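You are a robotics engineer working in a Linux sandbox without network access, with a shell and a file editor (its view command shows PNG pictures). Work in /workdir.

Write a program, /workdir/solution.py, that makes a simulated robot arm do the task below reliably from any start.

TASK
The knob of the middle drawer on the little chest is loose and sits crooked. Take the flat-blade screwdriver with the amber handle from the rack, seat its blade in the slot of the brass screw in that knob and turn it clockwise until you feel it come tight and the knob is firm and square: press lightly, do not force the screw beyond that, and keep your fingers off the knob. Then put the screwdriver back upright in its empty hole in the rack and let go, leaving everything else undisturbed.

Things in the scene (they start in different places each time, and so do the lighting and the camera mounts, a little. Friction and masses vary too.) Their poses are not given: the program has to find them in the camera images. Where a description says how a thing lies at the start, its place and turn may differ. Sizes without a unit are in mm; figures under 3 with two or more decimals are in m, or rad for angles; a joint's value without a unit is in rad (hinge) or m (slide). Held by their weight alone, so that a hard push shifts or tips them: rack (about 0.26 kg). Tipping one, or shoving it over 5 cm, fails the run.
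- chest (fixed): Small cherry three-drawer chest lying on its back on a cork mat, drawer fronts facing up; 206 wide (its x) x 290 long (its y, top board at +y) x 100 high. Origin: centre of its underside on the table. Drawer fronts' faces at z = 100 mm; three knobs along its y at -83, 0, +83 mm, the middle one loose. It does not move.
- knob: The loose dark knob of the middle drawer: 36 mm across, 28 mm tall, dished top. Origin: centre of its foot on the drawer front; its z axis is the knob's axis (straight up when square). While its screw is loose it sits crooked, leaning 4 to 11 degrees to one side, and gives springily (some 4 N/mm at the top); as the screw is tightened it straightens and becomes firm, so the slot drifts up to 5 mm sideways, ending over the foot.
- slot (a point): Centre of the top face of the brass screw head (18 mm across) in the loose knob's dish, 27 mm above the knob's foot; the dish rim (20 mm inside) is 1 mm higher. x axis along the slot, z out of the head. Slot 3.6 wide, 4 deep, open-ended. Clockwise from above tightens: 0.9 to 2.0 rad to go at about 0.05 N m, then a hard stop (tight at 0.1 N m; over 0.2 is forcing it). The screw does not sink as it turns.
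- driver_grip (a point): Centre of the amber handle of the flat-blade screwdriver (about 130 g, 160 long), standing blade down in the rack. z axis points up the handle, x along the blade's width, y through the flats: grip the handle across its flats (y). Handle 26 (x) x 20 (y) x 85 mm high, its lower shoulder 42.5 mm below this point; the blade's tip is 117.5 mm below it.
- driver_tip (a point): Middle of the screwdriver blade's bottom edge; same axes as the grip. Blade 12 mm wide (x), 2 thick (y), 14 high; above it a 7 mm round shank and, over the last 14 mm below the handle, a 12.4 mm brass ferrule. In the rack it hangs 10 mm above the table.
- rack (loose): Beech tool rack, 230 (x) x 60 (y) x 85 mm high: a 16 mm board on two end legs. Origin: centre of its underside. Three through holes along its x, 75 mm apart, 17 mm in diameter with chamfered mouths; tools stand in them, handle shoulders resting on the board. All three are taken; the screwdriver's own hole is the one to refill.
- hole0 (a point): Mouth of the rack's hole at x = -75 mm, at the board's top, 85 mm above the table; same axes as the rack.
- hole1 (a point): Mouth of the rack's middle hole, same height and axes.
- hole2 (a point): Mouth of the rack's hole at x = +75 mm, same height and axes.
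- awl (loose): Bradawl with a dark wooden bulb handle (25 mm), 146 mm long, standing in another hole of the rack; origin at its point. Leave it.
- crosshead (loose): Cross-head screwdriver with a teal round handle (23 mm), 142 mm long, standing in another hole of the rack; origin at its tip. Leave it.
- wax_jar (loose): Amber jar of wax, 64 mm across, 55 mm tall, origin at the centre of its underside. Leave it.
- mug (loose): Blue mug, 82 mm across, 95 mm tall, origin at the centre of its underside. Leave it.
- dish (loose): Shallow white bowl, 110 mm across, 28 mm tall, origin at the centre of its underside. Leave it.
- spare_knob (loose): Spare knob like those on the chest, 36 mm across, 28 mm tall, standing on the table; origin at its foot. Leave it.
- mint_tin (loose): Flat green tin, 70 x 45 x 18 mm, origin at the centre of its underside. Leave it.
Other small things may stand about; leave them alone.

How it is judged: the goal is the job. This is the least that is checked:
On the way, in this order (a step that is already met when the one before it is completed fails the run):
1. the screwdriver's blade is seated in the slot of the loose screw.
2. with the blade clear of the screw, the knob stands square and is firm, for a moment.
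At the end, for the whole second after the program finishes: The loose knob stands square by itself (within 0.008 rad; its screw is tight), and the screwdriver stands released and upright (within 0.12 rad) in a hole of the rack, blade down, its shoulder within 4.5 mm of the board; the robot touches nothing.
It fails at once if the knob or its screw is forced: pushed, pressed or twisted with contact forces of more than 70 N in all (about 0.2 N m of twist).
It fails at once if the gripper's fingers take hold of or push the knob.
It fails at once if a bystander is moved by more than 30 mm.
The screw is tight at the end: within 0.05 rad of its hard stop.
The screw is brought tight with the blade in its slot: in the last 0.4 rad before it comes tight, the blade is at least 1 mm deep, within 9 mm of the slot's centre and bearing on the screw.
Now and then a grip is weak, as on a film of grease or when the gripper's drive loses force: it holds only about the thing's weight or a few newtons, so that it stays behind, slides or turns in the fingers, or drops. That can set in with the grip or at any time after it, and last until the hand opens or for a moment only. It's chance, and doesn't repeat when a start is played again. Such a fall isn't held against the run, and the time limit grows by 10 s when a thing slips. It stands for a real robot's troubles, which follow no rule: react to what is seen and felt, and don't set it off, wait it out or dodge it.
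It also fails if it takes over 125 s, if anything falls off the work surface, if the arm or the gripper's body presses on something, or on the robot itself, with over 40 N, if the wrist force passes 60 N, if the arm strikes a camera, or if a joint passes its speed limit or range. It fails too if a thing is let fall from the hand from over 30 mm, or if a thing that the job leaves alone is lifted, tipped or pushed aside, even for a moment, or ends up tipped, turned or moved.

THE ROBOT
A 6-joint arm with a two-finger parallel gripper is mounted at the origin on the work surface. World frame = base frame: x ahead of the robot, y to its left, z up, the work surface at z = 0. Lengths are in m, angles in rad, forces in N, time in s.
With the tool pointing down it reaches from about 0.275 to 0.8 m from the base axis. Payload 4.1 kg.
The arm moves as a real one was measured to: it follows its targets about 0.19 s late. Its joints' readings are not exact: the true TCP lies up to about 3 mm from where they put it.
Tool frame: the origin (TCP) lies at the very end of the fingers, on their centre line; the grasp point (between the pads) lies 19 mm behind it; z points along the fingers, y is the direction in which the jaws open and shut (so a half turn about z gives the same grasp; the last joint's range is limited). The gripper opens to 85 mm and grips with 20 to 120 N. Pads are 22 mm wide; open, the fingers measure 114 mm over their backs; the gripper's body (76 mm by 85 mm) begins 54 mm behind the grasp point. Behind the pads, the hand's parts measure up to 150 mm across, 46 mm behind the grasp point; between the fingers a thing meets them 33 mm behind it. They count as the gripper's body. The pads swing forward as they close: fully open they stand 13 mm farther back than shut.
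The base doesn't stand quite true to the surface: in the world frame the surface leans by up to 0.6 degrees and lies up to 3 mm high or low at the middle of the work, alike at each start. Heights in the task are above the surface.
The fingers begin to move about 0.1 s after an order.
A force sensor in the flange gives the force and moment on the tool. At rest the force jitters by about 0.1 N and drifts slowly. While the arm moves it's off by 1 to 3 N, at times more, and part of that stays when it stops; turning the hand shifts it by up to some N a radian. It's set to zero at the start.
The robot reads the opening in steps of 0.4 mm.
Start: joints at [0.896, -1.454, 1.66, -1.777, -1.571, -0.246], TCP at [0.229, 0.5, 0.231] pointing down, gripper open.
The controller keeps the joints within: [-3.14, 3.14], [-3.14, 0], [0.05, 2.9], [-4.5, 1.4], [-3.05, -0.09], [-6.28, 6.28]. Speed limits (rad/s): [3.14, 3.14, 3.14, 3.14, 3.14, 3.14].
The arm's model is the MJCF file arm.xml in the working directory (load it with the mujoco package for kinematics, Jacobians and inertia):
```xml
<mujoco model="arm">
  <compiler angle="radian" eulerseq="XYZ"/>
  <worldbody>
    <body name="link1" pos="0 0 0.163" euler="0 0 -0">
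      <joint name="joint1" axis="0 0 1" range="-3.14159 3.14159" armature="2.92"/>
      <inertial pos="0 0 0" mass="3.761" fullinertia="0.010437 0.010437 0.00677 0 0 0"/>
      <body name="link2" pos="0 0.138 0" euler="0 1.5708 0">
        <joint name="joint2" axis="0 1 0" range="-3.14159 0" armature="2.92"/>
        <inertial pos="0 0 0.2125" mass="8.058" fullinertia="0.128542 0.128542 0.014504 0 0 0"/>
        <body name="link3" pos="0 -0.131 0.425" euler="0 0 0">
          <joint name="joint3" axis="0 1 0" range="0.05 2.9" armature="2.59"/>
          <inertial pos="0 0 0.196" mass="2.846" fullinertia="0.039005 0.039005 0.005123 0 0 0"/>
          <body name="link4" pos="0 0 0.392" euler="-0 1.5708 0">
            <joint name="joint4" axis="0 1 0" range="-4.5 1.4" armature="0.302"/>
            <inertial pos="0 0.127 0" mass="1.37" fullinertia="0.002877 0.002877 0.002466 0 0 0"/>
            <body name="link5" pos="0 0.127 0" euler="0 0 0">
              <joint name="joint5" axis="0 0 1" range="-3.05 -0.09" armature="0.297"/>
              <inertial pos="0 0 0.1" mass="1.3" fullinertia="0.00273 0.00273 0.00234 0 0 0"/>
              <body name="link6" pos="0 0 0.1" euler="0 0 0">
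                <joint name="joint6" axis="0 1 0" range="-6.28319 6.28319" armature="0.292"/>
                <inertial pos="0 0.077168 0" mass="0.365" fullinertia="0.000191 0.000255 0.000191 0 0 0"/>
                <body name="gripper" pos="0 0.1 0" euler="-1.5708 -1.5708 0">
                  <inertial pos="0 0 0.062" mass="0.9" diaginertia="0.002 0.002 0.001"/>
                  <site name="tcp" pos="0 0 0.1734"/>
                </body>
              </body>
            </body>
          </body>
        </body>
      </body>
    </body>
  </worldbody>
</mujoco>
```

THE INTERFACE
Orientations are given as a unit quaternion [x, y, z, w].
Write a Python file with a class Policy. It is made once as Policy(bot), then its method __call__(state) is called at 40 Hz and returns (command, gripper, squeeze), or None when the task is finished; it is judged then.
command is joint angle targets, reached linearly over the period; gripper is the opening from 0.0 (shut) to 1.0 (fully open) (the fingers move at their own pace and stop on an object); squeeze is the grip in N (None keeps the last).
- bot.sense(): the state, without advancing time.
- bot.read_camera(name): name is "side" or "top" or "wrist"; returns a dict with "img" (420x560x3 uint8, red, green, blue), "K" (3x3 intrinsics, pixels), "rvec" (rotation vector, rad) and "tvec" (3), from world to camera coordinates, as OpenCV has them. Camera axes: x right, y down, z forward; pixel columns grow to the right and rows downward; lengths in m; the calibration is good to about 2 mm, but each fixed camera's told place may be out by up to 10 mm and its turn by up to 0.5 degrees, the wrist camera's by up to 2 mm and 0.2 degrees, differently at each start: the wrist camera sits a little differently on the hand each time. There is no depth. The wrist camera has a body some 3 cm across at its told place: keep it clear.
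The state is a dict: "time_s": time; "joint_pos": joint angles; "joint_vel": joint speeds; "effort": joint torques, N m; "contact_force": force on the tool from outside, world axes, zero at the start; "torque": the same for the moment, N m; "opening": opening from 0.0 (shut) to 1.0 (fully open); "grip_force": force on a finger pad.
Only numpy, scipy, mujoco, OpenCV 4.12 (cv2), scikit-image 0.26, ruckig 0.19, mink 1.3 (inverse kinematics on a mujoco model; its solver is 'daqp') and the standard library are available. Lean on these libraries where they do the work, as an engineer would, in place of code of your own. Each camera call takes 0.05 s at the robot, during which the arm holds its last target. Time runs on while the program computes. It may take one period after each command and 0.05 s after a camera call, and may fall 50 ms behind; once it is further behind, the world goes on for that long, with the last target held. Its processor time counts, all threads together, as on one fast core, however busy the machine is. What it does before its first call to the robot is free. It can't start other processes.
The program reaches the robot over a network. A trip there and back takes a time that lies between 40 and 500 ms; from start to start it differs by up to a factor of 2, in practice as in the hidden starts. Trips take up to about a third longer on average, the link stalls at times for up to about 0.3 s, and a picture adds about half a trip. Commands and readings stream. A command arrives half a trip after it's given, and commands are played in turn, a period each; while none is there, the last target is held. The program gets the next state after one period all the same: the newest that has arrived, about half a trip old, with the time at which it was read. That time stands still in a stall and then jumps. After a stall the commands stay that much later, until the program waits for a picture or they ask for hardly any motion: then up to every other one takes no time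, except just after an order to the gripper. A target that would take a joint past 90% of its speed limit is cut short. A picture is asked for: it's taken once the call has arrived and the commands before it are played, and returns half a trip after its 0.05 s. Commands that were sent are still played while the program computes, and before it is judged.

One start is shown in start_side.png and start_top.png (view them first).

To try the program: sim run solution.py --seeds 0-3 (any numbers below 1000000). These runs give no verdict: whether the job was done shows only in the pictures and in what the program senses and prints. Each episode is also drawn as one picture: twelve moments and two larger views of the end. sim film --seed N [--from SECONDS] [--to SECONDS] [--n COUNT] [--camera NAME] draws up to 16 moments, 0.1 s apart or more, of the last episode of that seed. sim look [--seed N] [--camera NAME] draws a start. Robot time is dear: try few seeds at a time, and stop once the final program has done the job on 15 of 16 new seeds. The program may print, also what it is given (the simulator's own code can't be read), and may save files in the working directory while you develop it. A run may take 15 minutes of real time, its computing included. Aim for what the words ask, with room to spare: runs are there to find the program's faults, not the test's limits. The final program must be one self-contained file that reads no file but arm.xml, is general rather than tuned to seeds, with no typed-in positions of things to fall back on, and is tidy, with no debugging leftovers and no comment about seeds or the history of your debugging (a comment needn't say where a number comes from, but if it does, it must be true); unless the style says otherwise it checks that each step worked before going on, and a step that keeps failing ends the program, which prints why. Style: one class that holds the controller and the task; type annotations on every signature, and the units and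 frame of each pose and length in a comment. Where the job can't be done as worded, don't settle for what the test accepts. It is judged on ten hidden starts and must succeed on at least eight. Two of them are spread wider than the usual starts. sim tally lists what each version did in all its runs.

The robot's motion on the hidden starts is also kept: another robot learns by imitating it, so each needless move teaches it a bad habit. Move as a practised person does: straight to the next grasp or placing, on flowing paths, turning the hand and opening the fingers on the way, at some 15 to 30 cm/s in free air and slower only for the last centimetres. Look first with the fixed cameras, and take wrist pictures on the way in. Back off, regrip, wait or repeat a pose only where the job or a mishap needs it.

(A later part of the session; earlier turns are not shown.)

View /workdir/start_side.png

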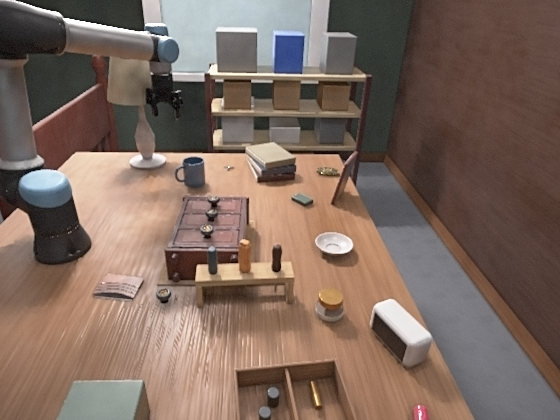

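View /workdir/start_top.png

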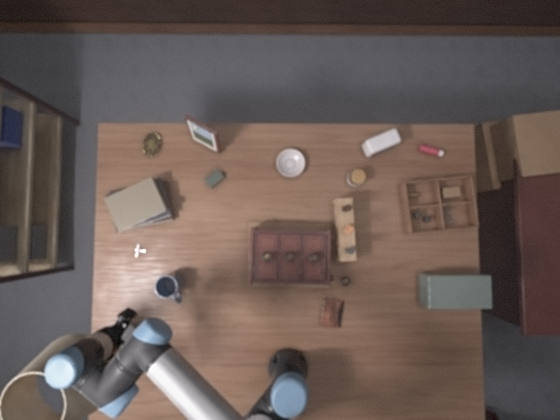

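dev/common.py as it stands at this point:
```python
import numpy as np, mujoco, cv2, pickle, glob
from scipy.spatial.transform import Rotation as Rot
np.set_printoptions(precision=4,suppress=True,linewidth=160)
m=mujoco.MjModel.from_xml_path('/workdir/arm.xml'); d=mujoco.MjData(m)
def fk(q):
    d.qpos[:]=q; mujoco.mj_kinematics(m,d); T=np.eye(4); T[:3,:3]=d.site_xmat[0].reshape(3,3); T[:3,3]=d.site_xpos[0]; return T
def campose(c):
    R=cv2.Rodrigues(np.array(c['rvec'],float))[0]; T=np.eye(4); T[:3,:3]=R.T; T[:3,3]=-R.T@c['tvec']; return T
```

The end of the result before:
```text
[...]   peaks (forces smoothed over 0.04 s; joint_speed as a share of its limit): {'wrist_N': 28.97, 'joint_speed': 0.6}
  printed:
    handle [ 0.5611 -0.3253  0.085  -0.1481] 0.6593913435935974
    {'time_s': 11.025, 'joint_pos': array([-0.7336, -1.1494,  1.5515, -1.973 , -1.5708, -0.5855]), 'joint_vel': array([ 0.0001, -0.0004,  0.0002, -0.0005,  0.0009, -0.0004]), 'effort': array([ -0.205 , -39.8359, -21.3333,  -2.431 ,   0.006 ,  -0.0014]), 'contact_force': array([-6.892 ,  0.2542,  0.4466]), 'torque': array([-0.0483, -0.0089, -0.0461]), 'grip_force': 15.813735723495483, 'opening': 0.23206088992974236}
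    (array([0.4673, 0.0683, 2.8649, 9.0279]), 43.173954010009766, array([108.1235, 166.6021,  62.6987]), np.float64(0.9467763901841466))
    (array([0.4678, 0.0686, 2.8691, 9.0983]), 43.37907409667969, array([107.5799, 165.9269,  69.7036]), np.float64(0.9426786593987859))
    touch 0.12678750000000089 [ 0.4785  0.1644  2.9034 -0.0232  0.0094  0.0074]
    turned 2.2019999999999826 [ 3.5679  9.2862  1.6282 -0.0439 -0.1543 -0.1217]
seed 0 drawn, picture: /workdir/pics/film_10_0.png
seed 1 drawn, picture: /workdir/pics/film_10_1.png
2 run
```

```bash
cd /workdir/dev; cat > plot.py <<'E'
from common import *
def plot(series,t,tags,fn,W=1600,H=170):
    O=[]
    for name,Y in series:
        Y=np.array(Y,float).reshape(len(t),-1); im=np.full((H,W,3),255,np.uint8); lo,hi=Y.min(),Y.max()+1e-9
        x=((t-t[0])/(t[-1]-t[0])*(W-1)).astype(int)
        for i in range(1,len(t)):
            if tags[i]!=tags[i-1]: cv2.line(im,(x[i],0),(x[i],H),(200,200,200)); cv2.putText(im,tags[i],(x[i],H-5),0,.4,(90,90,90))
        y0=int(H-1-(0-lo)/(hi-lo)*(H-1)); cv2.line(im,(0,y0),(W,y0),(200,200,200))
        for j,c in zip(range(Y.shape[1]),((0,0,255),(0,160,0),(255,0,0))):
            cv2.polylines(im,[np.c_[x,H-1-(Y[:,j]-lo)/(hi-lo)*(H-1)].astype(np.int32)],False,c)
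        cv2.putText(im,f'{name} [{lo:.3f},{hi:.3f}] t {t[0]:.1f}-{t[-1]:.1f}',(5,14),0,.5,(0,0,0)); im[-1]=0; O.append(im)
    return np.vstack(O)
def load(f):
    D=pickle.load(open(f,'rb')); L=D['log']; D['tag']=np.array([l[0] for l in L]); D['p']=np.array([l[1] for l in L])
    for k in L[0][3]: D[k]=np.array([l[3][k] for l in L])
    T=np.array([fk(q) for q in D['joint_pos']]); D['m']=np.c_[T[:,:3,3],np.unwrap(np.arctan2(T[:,1,0],T[:,0,0]))]
    return D
if __name__=='__main__':
    O=[];P=[]
    for f in sorted(glob.glob('../data/t2*')):
        D=load(f); t=np.arange(len(D['p']))/40
        O.append(plot([('F',D['contact_force']),('Mxy',D['torque'][:,:2]),('Mz',D['torque'][:,2]),('grip',D['grip_force']),('open',np.minimum(D['opening']*85,24))],t,D['tag'],'',H=150))
        print(D['p'][0],D['p'][300])
        P.append(np.hstack([cv2.resize(D['pics'][k]['img'][150:350,215:385,::-1],None,fx=2,fy=2,interpolation=cv2.INTER_CUBIC) for k in('g','lift','k0','k1','k2')]))
        P.append(np.hstack([cv2.resize(D['pics'][k]['img'][150:350,215:385,::-1],None,fx=2,fy=2,interpolation=cv2.INTER_CUBIC) for k in('k3','k4','k5','k6','h')]))
    cv2.imwrite('../m.png',np.vstack(O)); cv2.imwrite('../m2.png',np.vstack(P))
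E
python plot.py
```

View /workdir/m.png

View /workdir/m2.png

View /workdir/pics/film_10_0.png

```text
[0.2287 0.5002 0.2313 1.142 ] [ 0.5611 -0.3253  0.124  -0.1481]
[0.2287 0.5002 0.2313 1.142 ] [ 0.3935 -0.1776  0.124   0.2986]
```

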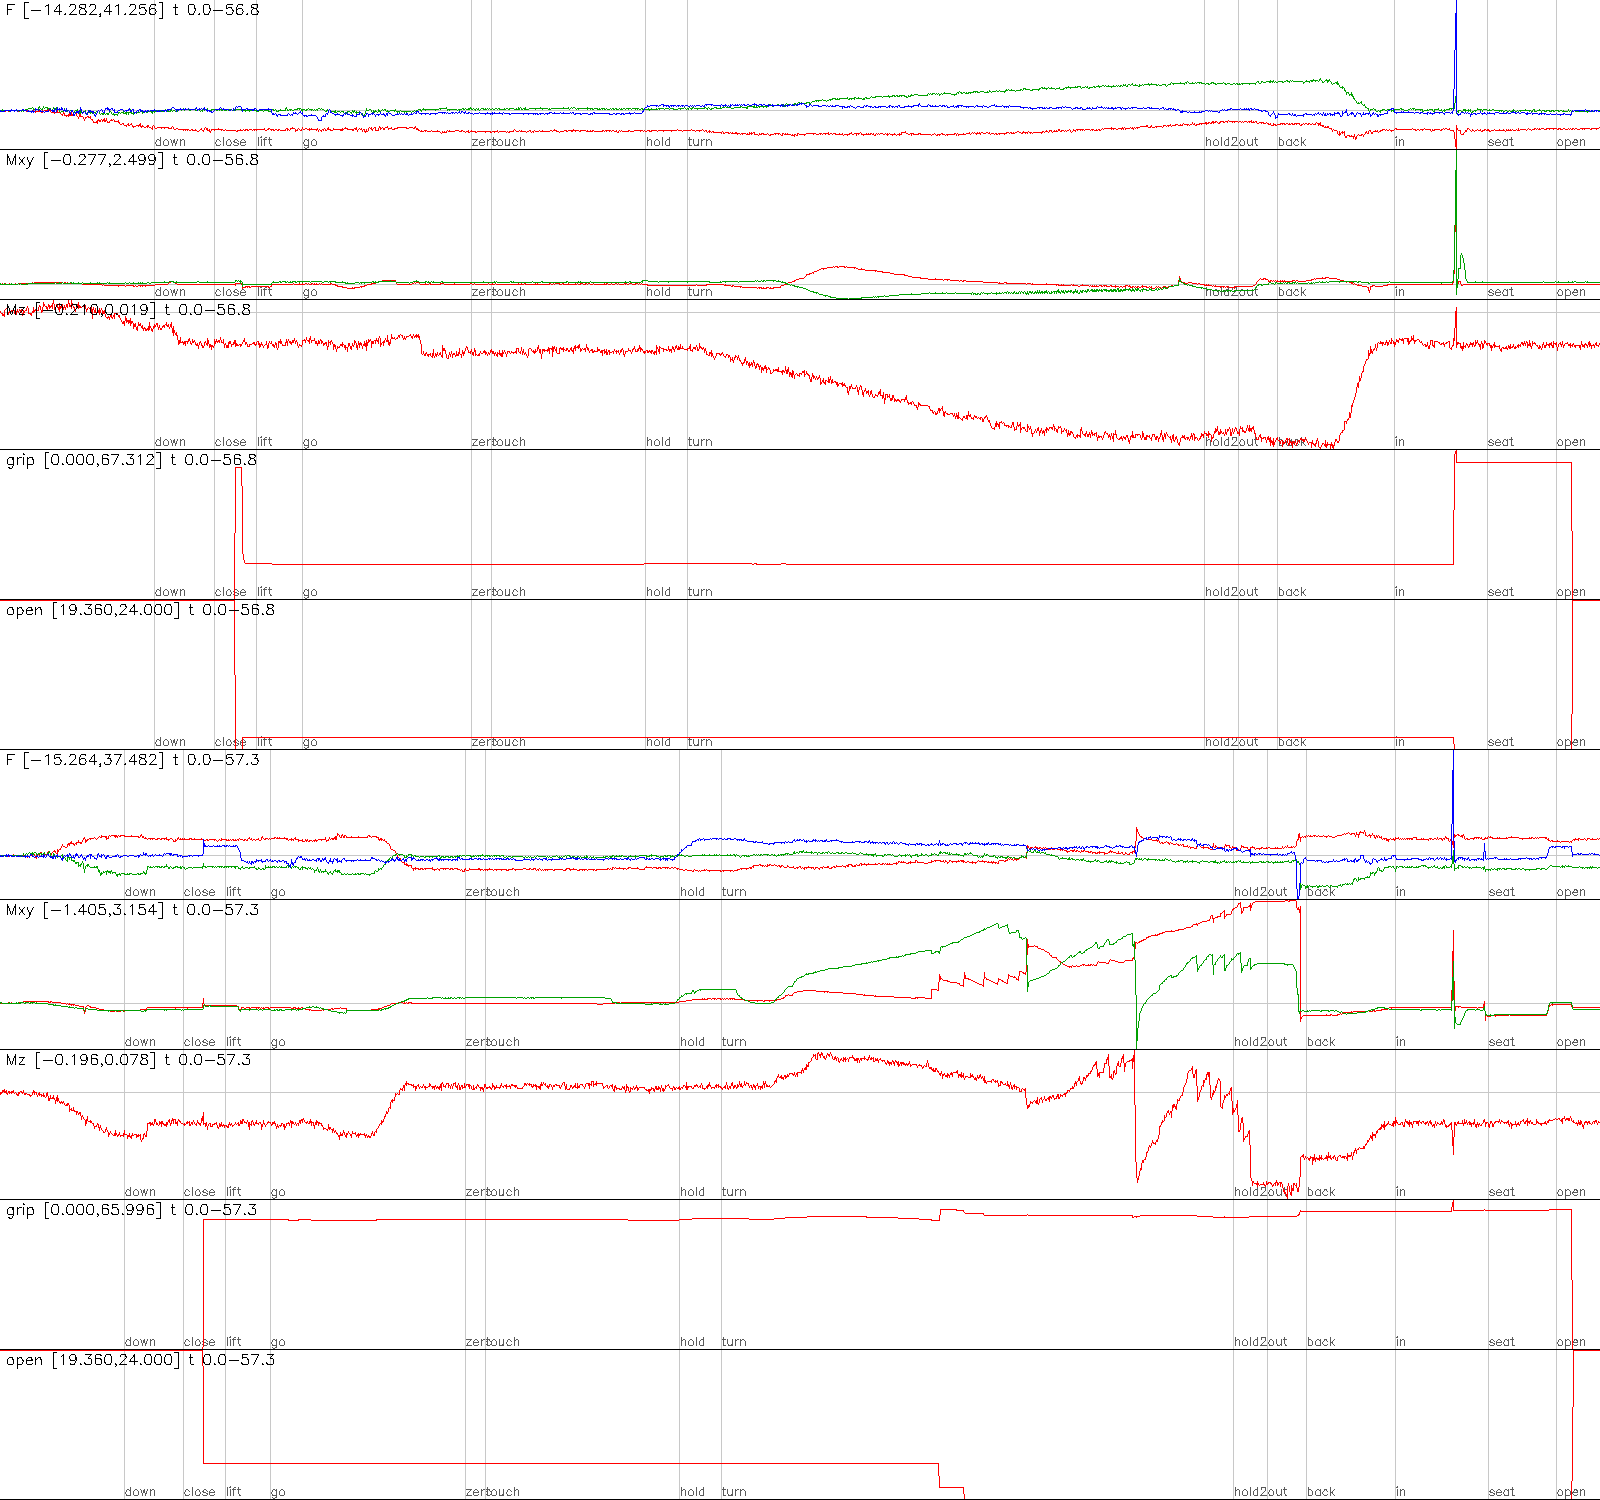

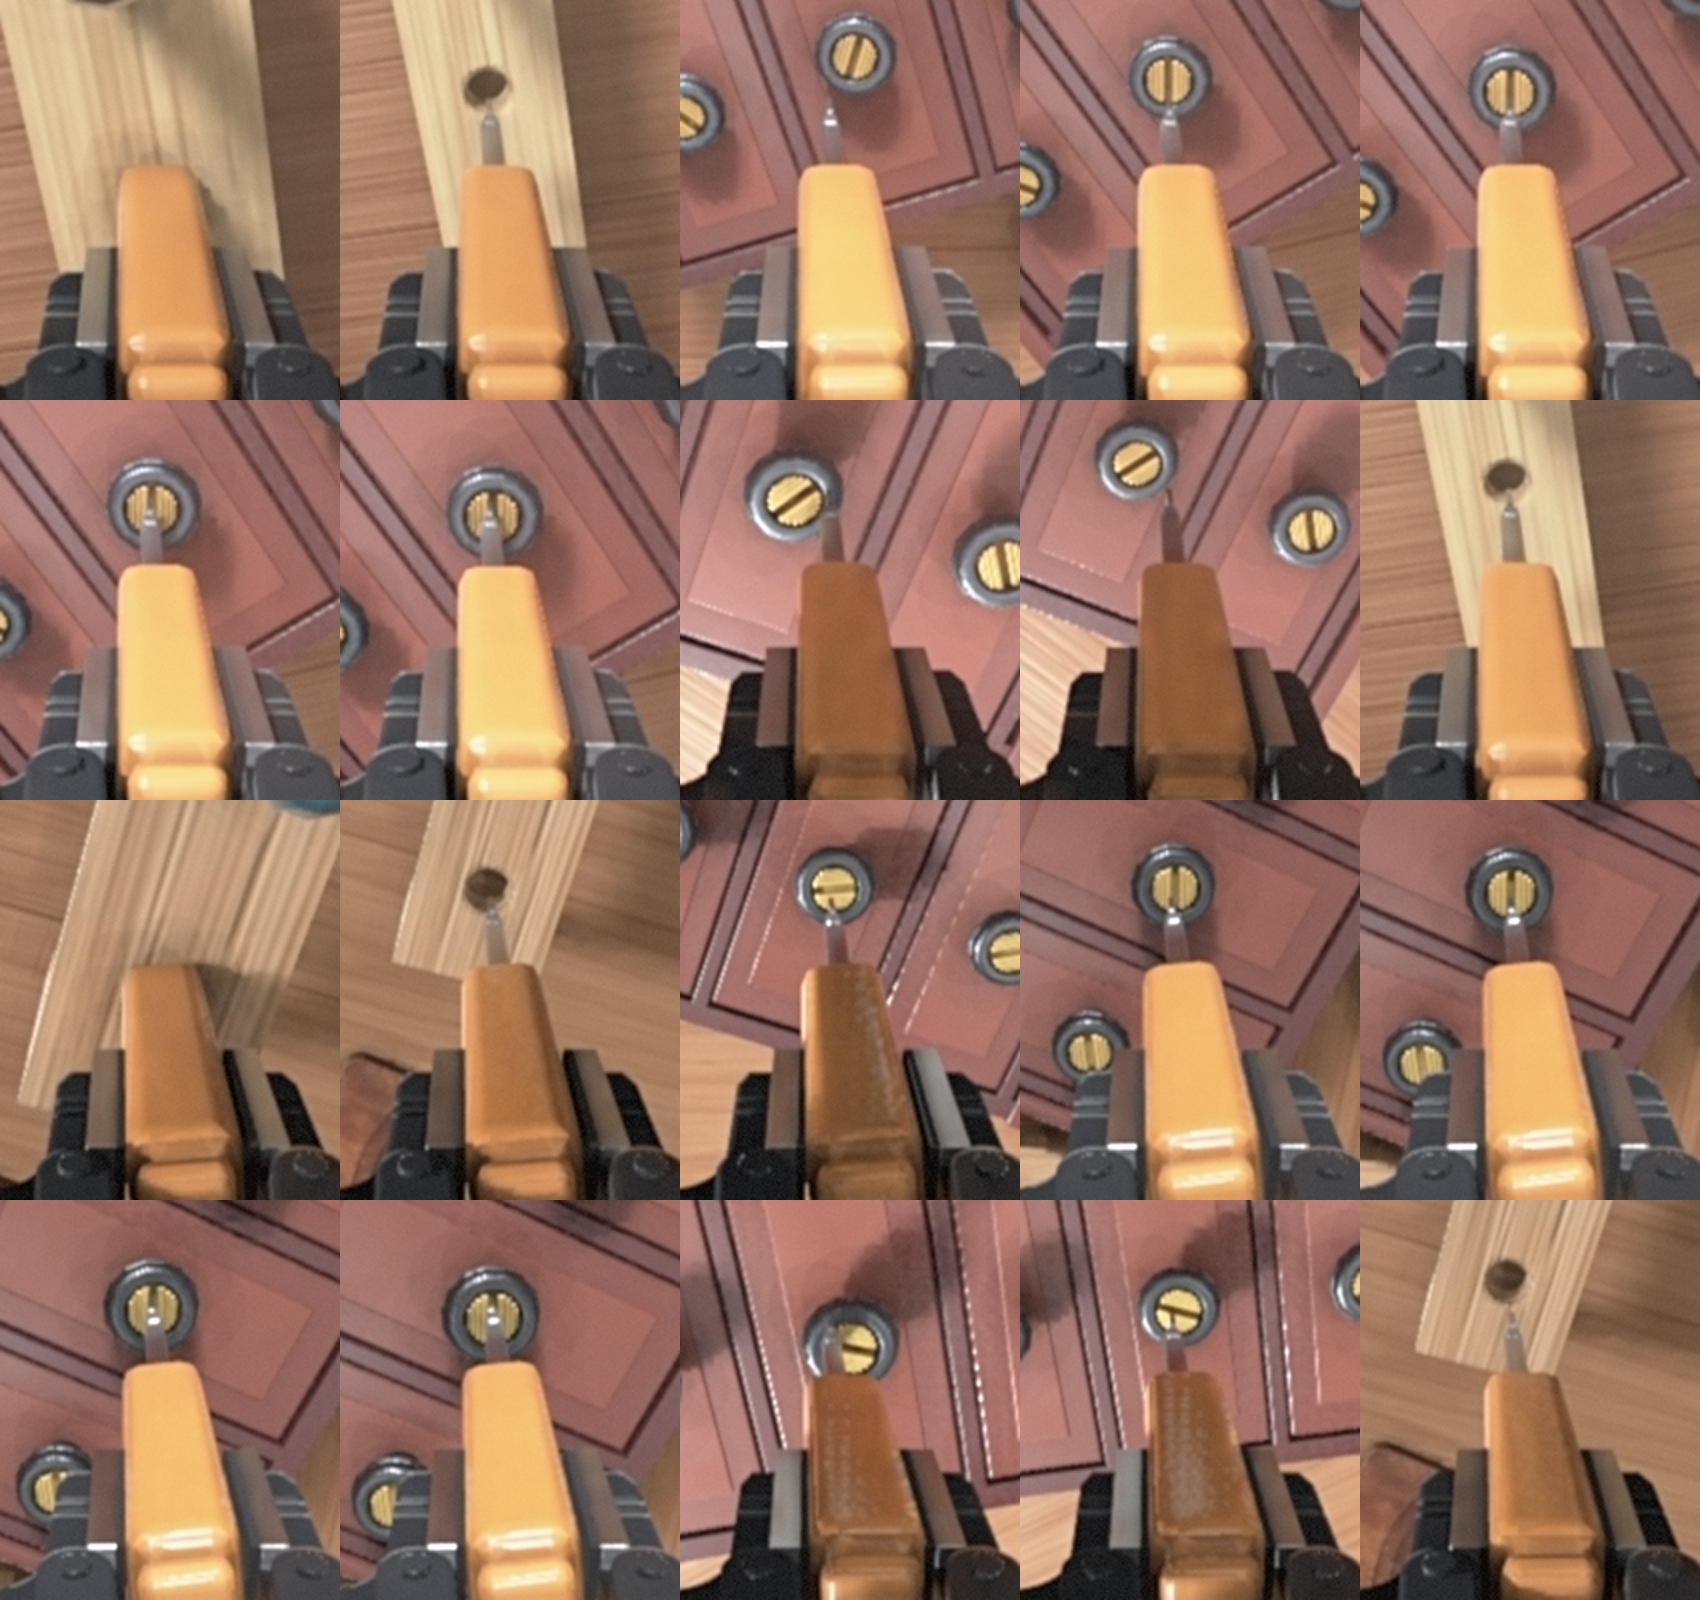

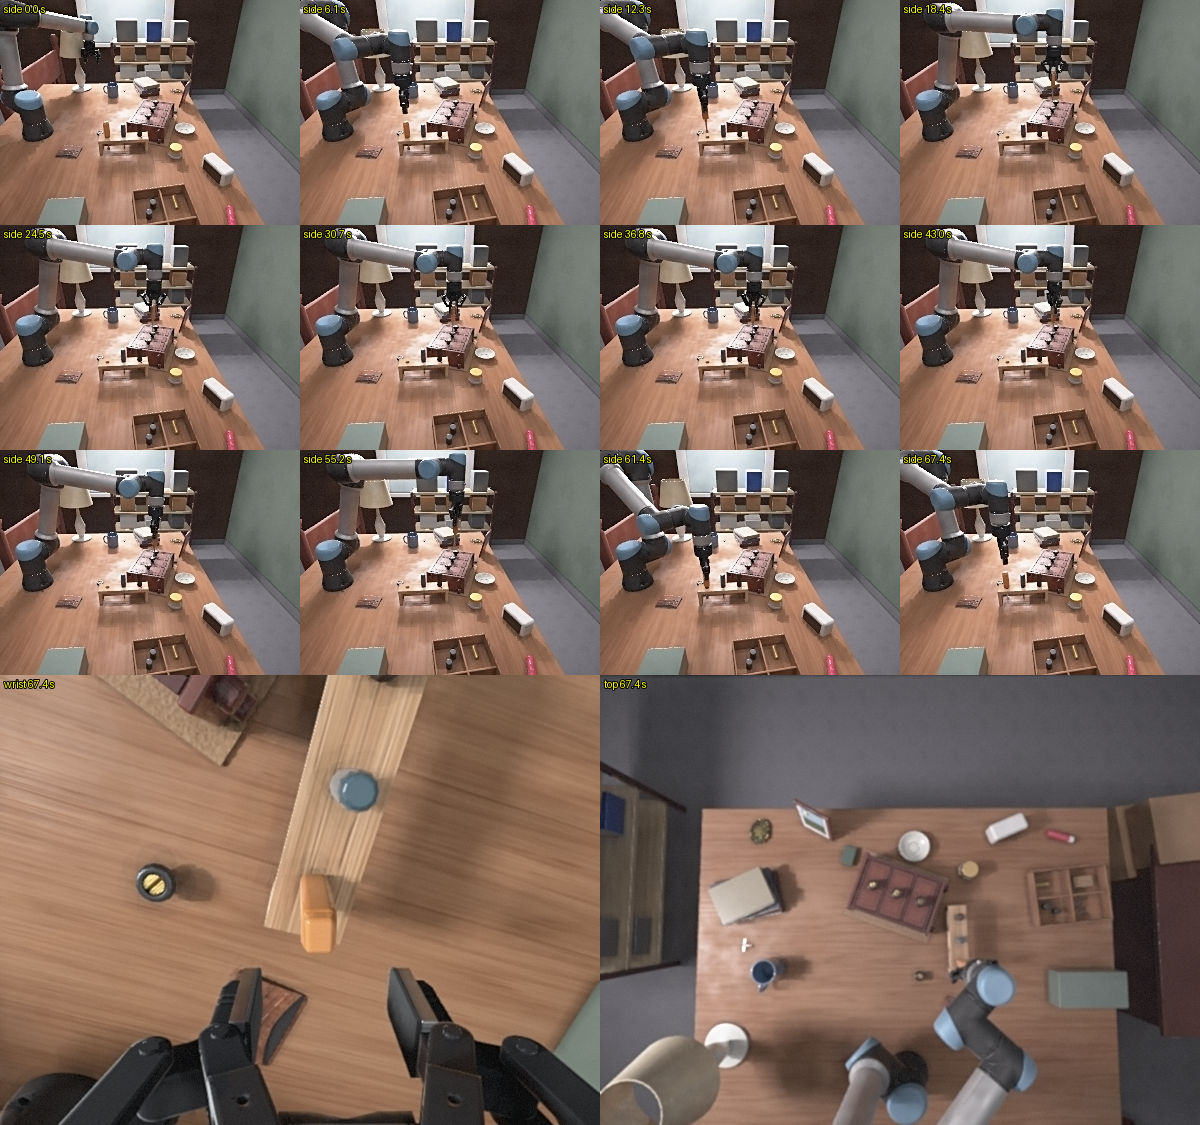

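```bash
cd /workdir/dev; cat > a1.py <<'E'
from plot import *
for f in sorted(glob.glob('../data/t2*')):
    D=load(f); print(f)
    T=np.array([fk(q) for q in D['joint_pos']]); R=T[:,:3,:3]
    Ft=np.einsum('nji,nj->ni',R,D['contact_force']); Mt=np.einsum('nji,nj->ni',R,D['torque'])
    n=len(Ft)
    for i in list(range(0,700,20))+list(range(700,n-330,50)):
        s=slice(i,i+6); print(i,D['tag'][i].ljust(6),'yaw %.2f q1 %.2f q6 %.2f z %.4f'%(D['m'][s,3].mean(),*D['joint_pos'][s][:,[0,5]].mean(0),D['m'][i,2]),'Fw',D['contact_force'][s].mean(0).round(2),'Ft',Ft[s].mean(0).round(2)[:2],'Mw',D['torque'][s].mean(0).round(3),'Mt',Mt[s].mean(0).round(3)[:2])
    j=D['contact_force'][:,2].argmax()
    for i in range(j-4,j+16,2): print(i,D['time_s'][i],D['m'][i],D['p'][i,2],Ft[i].round(1),Mt[i].round(2),D['grip_force'][i])
E
python a1.py
```

```text
../data/t2_1799219812123247033.pkl
0        yaw 1.14 q1 0.90 q6 -0.25 z 0.2313 Fw [ 0.06  0.1  -0.18] Ft [0.11 0.01] Mw [-0.    -0.001 -0.001] Mt [-0.001  0.   ]
20        yaw 1.14 q1 0.90 q6 -0.25 z 0.2313 Fw [-0.01  0.   -0.  ] Ft [ 0.   -0.01] Mw [ 0.    -0.001  0.002] Mt [-0.001  0.001]
40        yaw 1.14 q1 0.89 q6 -0.25 z 0.2313 Fw [-0.22  0.76 -0.38] Ft [ 0.6  -0.52] Mw [ 0.018  0.006 -0.001] Mt [0.013 0.014]
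60        yaw 1.10 q1 0.83 q6 -0.27 z 0.2309 Fw [-0.21  0.97 -0.41] Ft [ 0.77 -0.63] Mw [0.027 0.015 0.009] Mt [0.026 0.018]
80        yaw 1.01 q1 0.69 q6 -0.32 z 0.2301 Fw [-0.63  0.39  0.52] Ft [-0.01 -0.74] Mw [0.026 0.016 0.009] Mt [0.028 0.014]
100        yaw 0.86 q1 0.41 q6 -0.45 z 0.2286 Fw [-1.27 -0.31 -0.58] Ft [-1.06 -0.76] Mw [0.012 0.019 0.011] Mt [ 0.023 -0.003]
120        yaw 0.70 q1 0.07 q6 -0.62 z 0.2270 Fw [-2.68 -0.59 -0.73] Ft [-2.43 -1.27] Mw [-0.     0.015  0.007] Mt [ 0.009 -0.012]
140        yaw 0.50 q1 -0.28 q6 -0.79 z 0.2249 Fw [-3.65 -0.73  0.03] Ft [-3.55 -1.12] Mw [-0.015  0.017  0.002] Mt [-0.004 -0.022]
160        yaw 0.32 q1 -0.53 q6 -0.85 z 0.2230 Fw [-3.84 -1.31 -0.11] Ft [-4.05  0.03] Mw [-0.026  0.014 -0.004] Mt [-0.02  -0.022]
180        yaw 0.19 q1 -0.64 q6 -0.84 z 0.2215 Fw [-5.31 -0.63  0.2 ] Ft [-5.34 -0.4 ] Mw [-0.033  0.017 -0.014] Mt [-0.029 -0.023]
200        yaw 0.12 q1 -0.70 q6 -0.81 z 0.2204 Fw [-5.89 -0.47 -0.29] Ft [-5.9  -0.21] Mw [-0.032  0.019 -0.023] Mt [-0.03  -0.023]
220 down   yaw 0.09 q1 -0.72 q6 -0.80 z 0.2200 Fw [-6.29 -0.08 -0.04] Ft [-6.27 -0.48] Mw [-0.009  0.032 -0.021] Mt [-0.006 -0.033]
240 down   yaw 0.08 q1 -0.72 q6 -0.79 z 0.2198 Fw [-6.54 -0.06  0.66] Ft [-6.53 -0.45] Mw [ 0.034  0.048 -0.021] Mt [ 0.037 -0.045]
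260 down   yaw -0.15 q1 -0.73 q6 -0.59 z 0.1900 Fw [-7.11  0.41  0.49] Ft [-7.09  0.64] Mw [-0.007  0.028 -0.047] Mt [-0.011 -0.026]
280 down   yaw -0.15 q1 -0.73 q6 -0.59 z 0.1868 Fw [-7.41  0.1   0.42] Ft [-7.35  0.99] Mw [-0.004  0.039 -0.048] Mt [-0.01  -0.038]
300 down   yaw -0.15 q1 -0.73 q6 -0.59 z 0.1333 Fw [-7.1   0.35 -0.29] Ft [-7.08  0.7 ] Mw [-0.006  0.033 -0.05 ] Mt [-0.011 -0.031]
320 close  yaw -0.15 q1 -0.73 q6 -0.59 z 0.1241 Fw [-7.34  0.29  0.44] Ft [-7.3  0.8] Mw [-0.008  0.029 -0.051] Mt [-0.012 -0.028]
340 close  yaw -0.15 q1 -0.73 q6 -0.59 z 0.1241 Fw [-7.35  0.27  1.01] Ft [-7.31  0.82] Mw [-0.013  0.026 -0.048] Mt [-0.017 -0.024]
360 close  yaw -0.15 q1 -0.73 q6 -0.59 z 0.1240 Fw [-7.11  0.07  0.47] Ft [-7.05  0.98] Mw [-0.05  -0.005 -0.048] Mt [-0.049  0.013]
380 lift   yaw -0.15 q1 -0.73 q6 -0.59 z 0.1240 Fw [-6.95 -0.14  0.49] Ft [-6.86  1.17] Mw [-0.052 -0.007 -0.05 ] Mt [-0.05   0.015]
400 lift   yaw -0.15 q1 -0.73 q6 -0.59 z 0.1356 Fw [-7.45  0.16 -1.89] Ft [-7.39  0.95] Mw [-0.005  0.049 -0.049] Mt [-0.012 -0.048]
420 lift   yaw -0.15 q1 -0.73 q6 -0.59 z 0.1987 Fw [-7.31  0.58 -1.02] Ft [-7.32  0.51] Mw [-0.003  0.041 -0.048] Mt [-0.009 -0.041]
440 go     yaw -0.15 q1 -0.73 q6 -0.59 z 0.2298 Fw [-6.92  0.32 -1.79] Ft [-6.89  0.71] Mw [ 0.001  0.043 -0.043] Mt [-0.006 -0.043]
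460 go     yaw -0.15 q1 -0.73 q6 -0.59 z 0.2560 Fw [-7.06  0.05 -1.67] Ft [-6.99  0.99] Mw [-0.003  0.042 -0.049] Mt [-0.01  -0.041]
480 go     yaw -0.15 q1 -0.73 q6 -0.58 z 0.3092 Fw [-7.14 -0.41 -1.63] Ft [-7.    1.46] Mw [-0.043  0.03  -0.052] Mt [-0.047 -0.024]
500 go     yaw -0.13 q1 -0.68 q6 -0.55 z 0.3089 Fw [-7.06 -0.21 -2.1 ] Ft [-6.97  1.11] Mw [-0.074  0.019 -0.047] Mt [-0.075 -0.01 ]
520 go     yaw -0.08 q1 -0.52 q6 -0.44 z 0.3066 Fw [-7.2   0.23 -1.43] Ft [-7.19  0.36] Mw [-0.014  0.031 -0.046] Mt [-0.016 -0.029]
540 go     yaw -0.03 q1 -0.29 q6 -0.26 z 0.3032 Fw [-6.55 -0.06 -1.28] Ft [-6.55  0.26] Mw [ 0.053  0.044 -0.047] Mt [ 0.051 -0.046]
560 go     yaw -0.00 q1 -0.14 q6 -0.14 z 0.3014 Fw [-6.6  -0.22 -1.54] Ft [-6.6   0.24] Mw [ 0.034  0.042 -0.04 ] Mt [ 0.034 -0.042]
580 go     yaw -0.00 q1 -0.12 q6 -0.12 z 0.3009 Fw [-6.31 -0.47 -1.32] Ft [-6.31  0.47] Mw [-0.003  0.028 -0.036] Mt [-0.003 -0.028]
600 go     yaw -0.28 q1 -0.14 q6 0.13 z 0.2859 Fw [-7.64  0.48 -1.1 ] Ft [-7.48  1.62] Mw [-0.003  0.037 -0.064] Mt [-0.013 -0.034]
620 go     yaw -0.28 q1 -0.14 q6 0.13 z 0.2859 Fw [-7.76  0.53 -0.86] Ft [-7.61  1.61] Mw [-0.002  0.034 -0.064] Mt [-0.011 -0.032]
640 go     yaw -0.28 q1 -0.14 q6 0.13 z 0.2709 Fw [-7.65  0.35 -0.88] Ft [-7.46  1.75] Mw [-0.002  0.029 -0.065] Mt [-0.01  -0.028]
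660 go     yaw -0.28 q1 -0.14 q6 0.13 z 0.2661 Fw [-7.84  0.56 -0.96] Ft [-7.69  1.61] Mw [-0.003  0.032 -0.056] Mt [-0.011 -0.03 ]
680 zero   yaw -0.28 q1 -0.14 q6 0.13 z 0.2489 Fw [-7.77  0.6  -0.97] Ft [-7.64  1.55] Mw [ 0.     0.035 -0.062] Mt [-0.01  -0.034]
700 touch  yaw -0.28 q1 -0.14 q6 0.13 z 0.2489 Fw [-7.9   0.67 -0.95] Ft [-7.78  1.51] Mw [-0.001  0.035 -0.063] Mt [-0.011 -0.034]
750 touch  yaw -0.28 q1 -0.14 q6 0.13 z 0.2478 Fw [-7.69  0.67 -1.09] Ft [-7.59  1.46] Mw [ 0.     0.036 -0.057] Mt [-0.01  -0.035]
800 touch  yaw -0.28 q1 -0.14 q6 0.13 z 0.2459 Fw [-7.59  0.81 -1.04] Ft [-7.52  1.3 ] Mw [-0.     0.035 -0.057] Mt [-0.01  -0.034]
850 touch  yaw -0.28 q1 -0.14 q6 0.13 z 0.2441 Fw [-7.73  0.59 -1.06] Ft [-7.59  1.54] Mw [-0.002  0.033 -0.06 ] Mt [-0.011 -0.031]
900 touch  yaw -0.28 q1 -0.14 q6 0.13 z 0.2422 Fw [-7.47  0.63 -1.02] Ft [-7.35  1.43] Mw [ 0.003  0.036 -0.058] Mt [-0.007 -0.035]
950 hold   yaw -0.28 q1 -0.14 q6 0.13 z 0.2409 Fw [-7.37  0.73  1.73] Ft [-7.29  1.31] Mw [-0.022  0.048 -0.057] Mt [-0.034 -0.04 ]
1000 turn   yaw -0.29 q1 -0.14 q6 0.15 z 0.2409 Fw [-7.7   0.9   2.02] Ft [-7.64  1.33] Mw [-0.016  0.045 -0.061] Mt [-0.028 -0.038]
1050 turn   yaw -0.43 q1 -0.14 q6 0.29 z 0.2409 Fw [-8.61  1.36  2.15] Ft [-8.39  2.34] Mw [-0.054  0.047 -0.077] Mt [-0.068 -0.02 ]
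1100 turn   yaw -0.58 q1 -0.14 q6 0.44 z 0.2408 Fw [-8.68  2.06  1.9 ] Ft [-8.4   3.02] Mw [-0.068  0.061 -0.088] Mt [-0.09  -0.014]
1150 turn   yaw -0.73 q1 -0.14 q6 0.59 z 0.2408 Fw [-8.56  3.12  2.1 ] Ft [-8.47  3.36] Mw [ 0.199 -0.137 -0.101] Mt [ 0.24 -0.03]
1200 turn   yaw -0.88 q1 -0.14 q6 0.74 z 0.2407 Fw [-8.87  4.54  1.31] Ft [-9.16  3.91] Mw [ 0.317 -0.272 -0.116] Mt [ 0.412 -0.069]
1250 turn   yaw -1.03 q1 -0.14 q6 0.89 z 0.2406 Fw [-8.55  5.19  1.48] Ft [-8.87  4.62] Mw [ 0.226 -0.232 -0.126] Mt [ 0.315 -0.073]
1300 turn   yaw -1.17 q1 -0.14 q6 1.03 z 0.2405 Fw [-8.75  5.9   1.86] Ft [-8.86  5.73] Mw [ 0.127 -0.193 -0.143] Mt [ 0.228 -0.041]
1350 turn   yaw -1.31 q1 -0.13 q6 1.17 z 0.2405 Fw [-8.95  6.2   1.45] Ft [-8.31  7.03] Mw [ 0.071 -0.175 -0.157] Mt [ 0.187 -0.023]
1400 turn   yaw -1.45 q1 -0.13 q6 1.32 z 0.2404 Fw [-8.29  6.98  1.44] Ft [-7.9   7.41] Mw [ 0.036 -0.178 -0.164] Mt [ 0.181 -0.015]
1450 turn   yaw -1.61 q1 -0.13 q6 1.48 z 0.2403 Fw [-8.26  7.87  1.23] Ft [-7.57  8.53] Mw [ 0.009 -0.158 -0.179] Mt [ 0.157 -0.015]
1500 turn   yaw -1.76 q1 -0.13 q6 1.64 z 0.2401 Fw [-7.4   8.27  1.02] Ft [-6.7   8.85] Mw [-0.015 -0.138 -0.179] Mt [ 0.139 -0.012]
1550 turn   yaw -1.91 q1 -0.12 q6 1.79 z 0.2400 Fw [-7.11  8.8   0.89] Ft [-5.91  9.65] Mw [-0.036 -0.121 -0.186] Mt [ 0.126 -0.006]
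1600 turn   yaw -2.06 q1 -0.12 q6 1.94 z 0.2399 Fw [-6.61  9.36  0.83] Ft [-5.16 10.23] Mw [-0.041 -0.106 -0.192] Mt [ 0.113 -0.014]
1650 turn   yaw -2.21 q1 -0.12 q6 2.09 z 0.2398 Fw [-5.76  9.66  0.91] Ft [-4.34 10.38] Mw [-0.059 -0.08  -0.192] Mt [ 0.1   -0.001]
1700 turn   yaw -2.36 q1 -0.12 q6 2.24 z 0.2395 Fw [-5.03 10.39 -0.64] Ft [-3.79 10.91] Mw [ 0.005 -0.067 -0.194] Mt [ 0.044 -0.051]
1750 hold2  yaw -2.48 q1 -0.11 q6 2.36 z 0.2394 Fw [-4.15  9.99  0.44] Ft [-2.88 10.42] Mw [-0.062 -0.127 -0.181] Mt [ 0.127 -0.062]
1800 out    yaw -2.42 q1 -0.11 q6 2.31 z 0.2394 Fw [-4.96 10.8  -1.48] Ft [-3.39 11.39] Mw [ 0.061  0.012 -0.195] Mt [-0.054 -0.031]
1850 back   yaw -2.42 q1 -0.11 q6 2.30 z 0.2960 Fw [-4.85 10.67 -1.52] Ft [-3.42 11.21] Mw [ 0.056  0.017 -0.196] Mt [-0.053 -0.024]
1900 back   yaw -1.79 q1 -0.34 q6 1.45 z 0.3100 Fw [-8.65  9.54 -1.37] Ft [-7.42 10.5 ] Mw [ 0.082  0.045 -0.192] Mt [-0.062 -0.07 ]
2064 59.7667 [ 0.5611 -0.3253  0.1971 -0.1481] 0.15691193893619915 [-7.7  0.9 -0.4] [ 0.02 -0.08  0.05] 15.678502321243286
2066 59.8167 [ 0.5611 -0.3254  0.1943 -0.148 ] 0.15433485561735882 [ -8.5   0.4 -14. ] [ 0.24 -0.48  0.04] 64.4808304309845
2068 59.8833 [ 0.5616 -0.3258  0.1923 -0.148 ] 0.15186603862696696 [-14.9  -4.3 -41.3] [ 1.88 -2.81 -0.01] 67.311851978302
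2070 59.9333 [ 0.5613 -0.3255  0.1884 -0.148 ] 0.14951313234015481 [-6.9  1.3  1.1] [-0.01 -0.03  0.05] 61.739745140075684
2072 59.975 [ 0.5611 -0.3253  0.1849 -0.148 ] 0.14728305384920767 [-7.5  1.1  1.6] [-0.   -0.3   0.05] 61.73772096633911
2074 59.975 [ 0.5611 -0.3253  0.1849 -0.148 ] 0.14518192972157826 [-7.5  1.1  1.6] [-0.   -0.3   0.05] 61.73772096633911
2076 60.0167 [ 0.5609 -0.3253  0.182  -0.1481] 0.14321503275789982 [-8.7  1.6  0.8] [-0.11 -0.57  0.05] 61.73965573310852
2078 60.0667 [ 0.5609 -0.3253  0.1788 -0.1481] 0.14138671875 [-8.8  1.1  0.6] [-0.08 -0.47  0.05] 61.73811078071594
2080 60.1167 [ 0.5609 -0.3253  0.1757 -0.1481] 0.1397003632389141 [-8.   0.6  1. ] [-0.07 -0.38  0.05] 61.738622188568115
2082 60.2583 [ 0.561  -0.3253  0.1673 -0.1481] 0.1381582982728982 [-7.4  0.7  0.6] [-0.02 -0.12  0.05] 61.73810362815857
../data/t2_1799219819462405675.pkl
0        yaw 1.14 q1 0.90 q6 -0.25 z 0.2313 Fw [-0.05 -0.03 -0.09] Ft [-0.05 -0.03] Mw [-0.002  0.001  0.   ] Mt [ 0.001 -0.002]
20        yaw 1.14 q1 0.90 q6 -0.25 z 0.2313 Fw [ 0.11  0.15 -0.13] Ft [0.18 0.04] Mw [ 0.002 -0.002 -0.002] Mt [-0.001  0.003]
40        yaw 1.13 q1 0.88 q6 -0.24 z 0.2311 Fw [-0.06  0.77  0.12] Ft [ 0.67 -0.38] Mw [ 0.044  0.007 -0.005] Mt [0.025 0.036]
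60        yaw 1.04 q1 0.79 q6 -0.25 z 0.2305 Fw [ 0.47  0.57 -0.14] Ft [0.73 0.12] Mw [ 0.042 -0.013 -0.006] Mt [0.01  0.043]
80        yaw 0.88 q1 0.60 q6 -0.28 z 0.2292 Fw [ 1.49 -0.31 -0.08] Ft [0.71 1.34] Mw [ 0.017 -0.065 -0.014] Mt [-0.039  0.054]
100        yaw 0.62 q1 0.18 q6 -0.44 z 0.2266 Fw [ 4.55 -1.24 -0.12] Ft [2.98 3.66] Mw [-0.052 -0.133 -0.033] Mt [-0.12   0.078]
120        yaw 0.37 q1 -0.26 q6 -0.63 z 0.2240 Fw [ 5.63 -3.83 -0.89] Ft [3.86 5.6 ] Mw [-0.161 -0.195 -0.051] Mt [-0.221  0.122]
140        yaw 0.19 q1 -0.52 q6 -0.71 z 0.2223 Fw [ 6.58 -5.56  0.17] Ft [5.46 6.68] Mw [-0.19  -0.224 -0.063] Mt [-0.228  0.185]
160        yaw 0.05 q1 -0.67 q6 -0.72 z 0.2206 Fw [ 7.1  -5.76 -0.23] Ft [6.81 6.11] Mw [-0.243 -0.237 -0.076] Mt [-0.255  0.224]
180 down   yaw 0.00 q1 -0.72 q6 -0.72 z 0.2200 Fw [ 6.81 -6.54 -0.01] Ft [6.81 6.54] Mw [-0.223 -0.23  -0.079] Mt [-0.223  0.23 ]
200 down   yaw 0.01 q1 -0.72 q6 -0.73 z 0.2200 Fw [ 6.83 -6.18  0.27] Ft [6.77 6.25] Mw [-0.204 -0.242 -0.084] Mt [-0.206  0.24 ]
220 down   yaw 0.30 q1 -0.74 q6 -1.04 z 0.1900 Fw [ 5.99 -3.96  0.15] Ft [4.56 5.55] Mw [-0.139 -0.203 -0.056] Mt [-0.193  0.153]
240 down   yaw 0.30 q1 -0.74 q6 -1.04 z 0.1855 Fw [ 5.86 -4.12  0.72] Ft [4.39 5.66] Mw [-0.141 -0.201 -0.056] Mt [-0.194  0.15 ]
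260 down   yaw 0.30 q1 -0.74 q6 -1.04 z 0.1296 Fw [ 5.95 -4.09 -0.25] Ft [4.48 5.66] Mw [-0.141 -0.207 -0.058] Mt [-0.195  0.157]
280 close  yaw 0.30 q1 -0.74 q6 -1.04 z 0.1240 Fw [ 5.85 -4.11  0.17] Ft [4.38 5.65] Mw [-0.145 -0.203 -0.057] Mt [-0.198  0.151]
300 close  yaw 0.30 q1 -0.74 q6 -1.04 z 0.1242 Fw [ 5.69 -3.9   3.24] Ft [4.29 5.4 ] Mw [-0.081 -0.096 -0.06 ] Mt [-0.106  0.068]
320 close  yaw 0.30 q1 -0.74 q6 -1.04 z 0.1242 Fw [ 5.67 -3.99  3.44] Ft [4.25 5.48] Mw [-0.079 -0.097 -0.061] Mt [-0.104  0.069]
340 lift   yaw 0.30 q1 -0.74 q6 -1.04 z 0.1242 Fw [ 5.76 -4.33  1.91] Ft [4.23 5.83] Mw [-0.167 -0.186 -0.057] Mt [-0.214  0.129]
360 lift   yaw 0.30 q1 -0.74 q6 -1.04 z 0.1353 Fw [ 5.79 -4.02 -2.23] Ft [4.35 5.55] Mw [-0.144 -0.199 -0.057] Mt [-0.196  0.148]
380 lift   yaw 0.30 q1 -0.74 q6 -1.04 z 0.1991 Fw [ 6.05 -4.05 -1.75] Ft [4.59 5.65] Mw [-0.143 -0.202 -0.058] Mt [-0.196  0.15 ]
400 go     yaw 0.30 q1 -0.74 q6 -1.04 z 0.2299 Fw [ 6.2  -3.99 -1.85] Ft [4.75 5.64] Mw [-0.144 -0.211 -0.06 ] Mt [-0.199  0.16 ]
420 go     yaw 0.30 q1 -0.74 q6 -1.04 z 0.2597 Fw [ 5.93 -4.03 -2.29] Ft [4.49 5.59] Mw [-0.148 -0.202 -0.057] Mt [-0.201  0.149]
440 go     yaw 0.29 q1 -0.72 q6 -1.01 z 0.3091 Fw [ 5.33 -4.39 -1.49] Ft [3.84 5.73] Mw [-0.206 -0.132 -0.055] Mt [-0.235  0.067]
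460 go     yaw 0.20 q1 -0.52 q6 -0.72 z 0.3079 Fw [ 5.73 -5.55 -1.46] Ft [4.48 6.6 ] Mw [-0.212 -0.169 -0.063] Mt [-0.242  0.122]
480 go     yaw 0.07 q1 -0.27 q6 -0.34 z 0.3042 Fw [ 6.89 -5.34 -1.61] Ft [6.49 5.82] Mw [-0.165 -0.276 -0.074] Mt [-0.185  0.263]
500 go     yaw 0.00 q1 -0.16 q6 -0.16 z 0.3008 Fw [ 6.6  -6.52 -1.66] Ft [6.6  6.52] Mw [-0.225 -0.226 -0.077] Mt [-0.225  0.226]
520 go     yaw 0.00 q1 -0.16 q6 -0.16 z 0.3008 Fw [ 6.49 -6.35 -1.53] Ft [6.48 6.36] Mw [-0.224 -0.221 -0.079] Mt [-0.224  0.221]
540 go     yaw 0.20 q1 -0.16 q6 -0.36 z 0.2996 Fw [ 6.25 -5.02 -1.55] Ft [5.17 6.13] Mw [-0.176 -0.216 -0.063] Mt [-0.215  0.178]
560 go     yaw 0.87 q1 -0.16 q6 -1.03 z 0.2939 Fw [ 2.22 -0.46 -1.42] Ft [1.11 2.  ] Mw [-0.021 -0.079 -0.016] Mt [-0.073  0.036]
580 go     yaw 1.46 q1 -0.16 q6 -1.62 z 0.2883 Fw [-3.13 -0.28 -1.35] Ft [-0.62 -3.06] Mw [-0.002  0.101  0.015] Mt [ 0.1   -0.013]
600 go     yaw 1.67 q1 -0.16 q6 -1.83 z 0.2858 Fw [-4.62 -0.28 -1.38] Ft [ 0.17 -4.63] Mw [-0.013  0.151  0.011] Mt [0.152 0.001]
620 go     yaw 1.67 q1 -0.17 q6 -1.83 z 0.2857 Fw [-4.72 -0.23 -1.11] Ft [ 0.23 -4.72] Mw [-0.006  0.164  0.009] Mt [0.164 0.01 ]
640 go     yaw 1.67 q1 -0.17 q6 -1.84 z 0.2708 Fw [-4.58 -0.28 -1.27] Ft [ 0.16 -4.58] Mw [-0.021  0.153  0.013] Mt [ 0.155 -0.006]
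660 go     yaw 1.67 q1 -0.17 q6 -1.84 z 0.2665 Fw [-5.23  0.15 -1.14] Ft [ 0.66 -5.19] Mw [-0.008  0.157  0.01 ] Mt [0.157 0.008]
680 zero   yaw 1.67 q1 -0.17 q6 -1.84 z 0.2488 Fw [-4.77 -0.14 -1.05] Ft [ 0.32 -4.76] Mw [-0.006  0.165  0.01 ] Mt [0.164 0.01 ]
700 touch  yaw 1.67 q1 -0.17 q6 -1.84 z 0.2488 Fw [-4.84 -0.06 -1.02] Ft [ 0.41 -4.82] Mw [-0.008  0.165  0.01 ] Mt [0.165 0.008]
750 touch  yaw 1.67 q1 -0.17 q6 -1.84 z 0.2477 Fw [-4.62 -0.42 -1.35] Ft [ 0.03 -4.64] Mw [-0.019  0.154  0.014] Mt [ 0.155 -0.004]
800 touch  yaw 1.67 q1 -0.17 q6 -1.84 z 0.2457 Fw [-4.86 -0.45 -1.12] Ft [ 0.02 -4.88] Mw [-0.014  0.16   0.012] Mt [0.161 0.002]
850 touch  yaw 1.67 q1 -0.17 q6 -1.84 z 0.2440 Fw [-5.04 -0.6  -1.16] Ft [-0.1  -5.08] Mw [-0.023  0.167  0.016] Mt [ 0.168 -0.007]
900 touch  yaw 1.67 q1 -0.17 q6 -1.84 z 0.2421 Fw [-4.28 -0.15 -1.12] Ft [ 0.27 -4.27] Mw [ 0.009 -0.017  0.005] Mt [-0.017  0.007]
950 touch  yaw 1.67 q1 -0.17 q6 -1.84 z 0.2402 Fw [-4.21 -0.2  -1.15] Ft [ 0.22 -4.21] Mw [ 0.008 -0.028  0.008] Mt [-0.029  0.006]
1000 hold   yaw 1.67 q1 -0.17 q6 -1.84 z 0.2391 Fw [-5.33  0.17  5.78] Ft [ 0.69 -5.28] Mw [0.122 0.399 0.012] Mt [0.385 0.16 ]
1050 turn   yaw 1.67 q1 -0.17 q6 -1.84 z 0.2391 Fw [-5.26  0.22  5.95] Ft [ 0.73 -5.2 ] Mw [0.126 0.404 0.011] Mt [0.39  0.165]
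1100 turn   yaw 1.54 q1 -0.17 q6 -1.71 z 0.2392 Fw [-3.27  0.33  4.3 ] Ft [ 0.23 -3.27] Mw [ 0.066 -0.014  0.011] Mt [-0.012  0.066]
1150 turn   yaw 1.39 q1 -0.17 q6 -1.56 z 0.2392 Fw [-4.31  1.3   5.25] Ft [ 0.52 -4.47] Mw [0.379 0.847 0.043] Mt [0.901 0.223]
1200 turn   yaw 1.24 q1 -0.17 q6 -1.41 z 0.2393 Fw [-3.71  1.05  5.24] Ft [-0.19 -3.85] Mw [0.315 1.08  0.061] Mt [ 1.124 -0.048]
1250 turn   yaw 1.10 q1 -0.17 q6 -1.26 z 0.2393 Fw [-2.95  0.42  4.74] Ft [-0.98 -2.82] Mw [0.219 1.272 0.06 ] Mt [ 1.231 -0.387]
1300 turn   yaw 0.94 q1 -0.17 q6 -1.11 z 0.2394 Fw [-2.43  0.23  3.99] Ft [-1.24 -2.1 ] Mw [0.167 1.496 0.051] Mt [ 1.308 -0.744]
1350 turn   yaw 0.79 q1 -0.17 q6 -0.96 z 0.2394 Fw [-1.92  1.04  4.1 ] Ft [-0.6 -2.1] Mw [0.704 1.724 0.031] Mt [ 1.723 -0.707]
1400 turn   yaw 0.65 q1 -0.17 q6 -0.81 z 0.2394 Fw [-2.02 -0.23  4.33] Ft [-1.75 -1.04] Mw [0.583 2.171 0.03 ] Mt [ 1.773 -1.382]
1450 turn   yaw 0.50 q1 -0.17 q6 -0.66 z 0.2394 Fw [-1.25 -0.69  3.75] Ft [-1.43  0.  ] Mw [0.793 2.16  0.009] Mt [ 1.73  -1.517]
1500 turn   yaw 0.35 q1 -0.17 q6 -0.51 z 0.2395 Fw [2.35 0.41 2.57] Ft [2.35 0.41] Mw [ 1.52   0.928 -0.011] Mt [ 1.744 -0.358]
1550 turn   yaw 0.20 q1 -0.16 q6 -0.36 z 0.2395 Fw [ 1.75 -1.45  2.78] Ft [1.44 1.76] Mw [1.164 1.548 0.023] Mt [ 1.442 -1.293]
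1600 turn   yaw 0.04 q1 -0.16 q6 -0.21 z 0.2394 Fw [ 0.98 -2.52  3.42] Ft [0.86 2.56] Mw [1.251 1.934 0.05 ] Mt [ 1.334 -1.877]
1650 turn   yaw -0.10 q1 -0.17 q6 -0.06 z 0.2401 Fw [ 5.59 -1.36  6.55] Ft [5.71 0.78] Mw [ 2.072  0.267 -0.093] Mt [ 2.034 -0.473]
1700 turn   yaw -0.26 q1 -0.17 q6 0.09 z 0.2400 Fw [ 3.24 -2.    5.68] Ft [3.64 1.1 ] Mw [2.311 1.243 0.033] Mt [ 1.919 -1.79 ]
1750 turn   yaw -0.41 q1 -0.17 q6 0.24 z 0.2397 Fw [ 2.61 -2.03  2.51] Ft [3.2  0.83] Mw [ 2.755  1.357 -0.019] Mt [ 1.996 -2.334]
1800 hold2  yaw -0.53 q1 -0.17 q6 0.37 z 0.2395 Fw [ 2.61 -2.24  0.65] Ft [3.38 0.61] Mw [ 3.104  1.202 -0.169] Mt [ 2.066 -2.61 ]
1850 out    yaw -0.49 q1 -0.17 q6 0.33 z 0.2396 Fw [ 3.1  -1.81  1.19] Ft [3.59 0.13] Mw [ 3.143  1.15  -0.176] Mt [ 2.225 -2.499]
1900 back   yaw -0.47 q1 -0.17 q6 0.31 z 0.2914 Fw [  6.99 -10.8   -2.16] Ft [11.15  6.42] Mw [-0.371 -0.24  -0.118] Mt [-0.221  0.383]
1950 back   yaw -0.18 q1 -0.34 q6 -0.15 z 0.3104 Fw [ 8.34 -8.09 -0.31] Ft [9.68 6.43] Mw [-0.25  -0.29  -0.102] Mt [-0.193  0.331]
2078 59.825 [ 0.3935 -0.1776  0.2057  0.2986] 0.1652067619511281 [4.2 5.2 0.8] [-0.19  0.16  0.06] 60.950589179992676
2080 59.875 [ 0.3935 -0.1776  0.2028  0.2986] 0.16235707009639028 [4.6 5.6 1.3] [-0.2   0.15  0.06] 60.950331687927246
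2082 59.9917 [ 0.3941 -0.1779  0.1967  0.2986] 0.15958898016749745 [  3.5  -0.9 -37.5] [ 2.5  -0.57  0.12] 65.9960389137268
2084 60.0417 [ 0.3942 -0.1779  0.1941  0.2988] 0.15691193893619915 [5.6 7.2 1.8] [-0.62  0.61  0.06] 61.30447268486023
2086 60.0917 [ 0.3937 -0.1776  0.1901  0.2987] 0.15433485561735882 [5.8 6.4 1.7] [-0.26  0.49  0.06] 61.2159526348114
2088 60.1417 [ 0.3937 -0.1776  0.1868  0.2987] 0.15186603862696696 [5.9 6.2 1. ] [-0.3   0.58  0.06] 61.21571660041809
2090 60.1917 [ 0.3937 -0.1776  0.1836  0.2986] 0.14951313234015481 [5.9 5.5 0.6] [-0.3   0.59  0.06] 61.21527671813965
2092 60.2083 [ 0.3937 -0.1776  0.1826  0.2986] 0.14728305384920767 [5.7 5.3 0.6] [-0.3   0.59  0.06] 61.21589541435242
2094 60.2583 [ 0.3937 -0.1776  0.1795  0.2986] 0.14518192972157826 [5.8 5.5 0.6] [-0.28  0.49  0.06] 61.212122440338135
2096 60.3083 [ 0.3936 -0.1776  0.1764  0.2986] 0.14321503275789982 [5.5 5.9 1.2] [-0.27  0.42  0.05] 61.20878577232361
```

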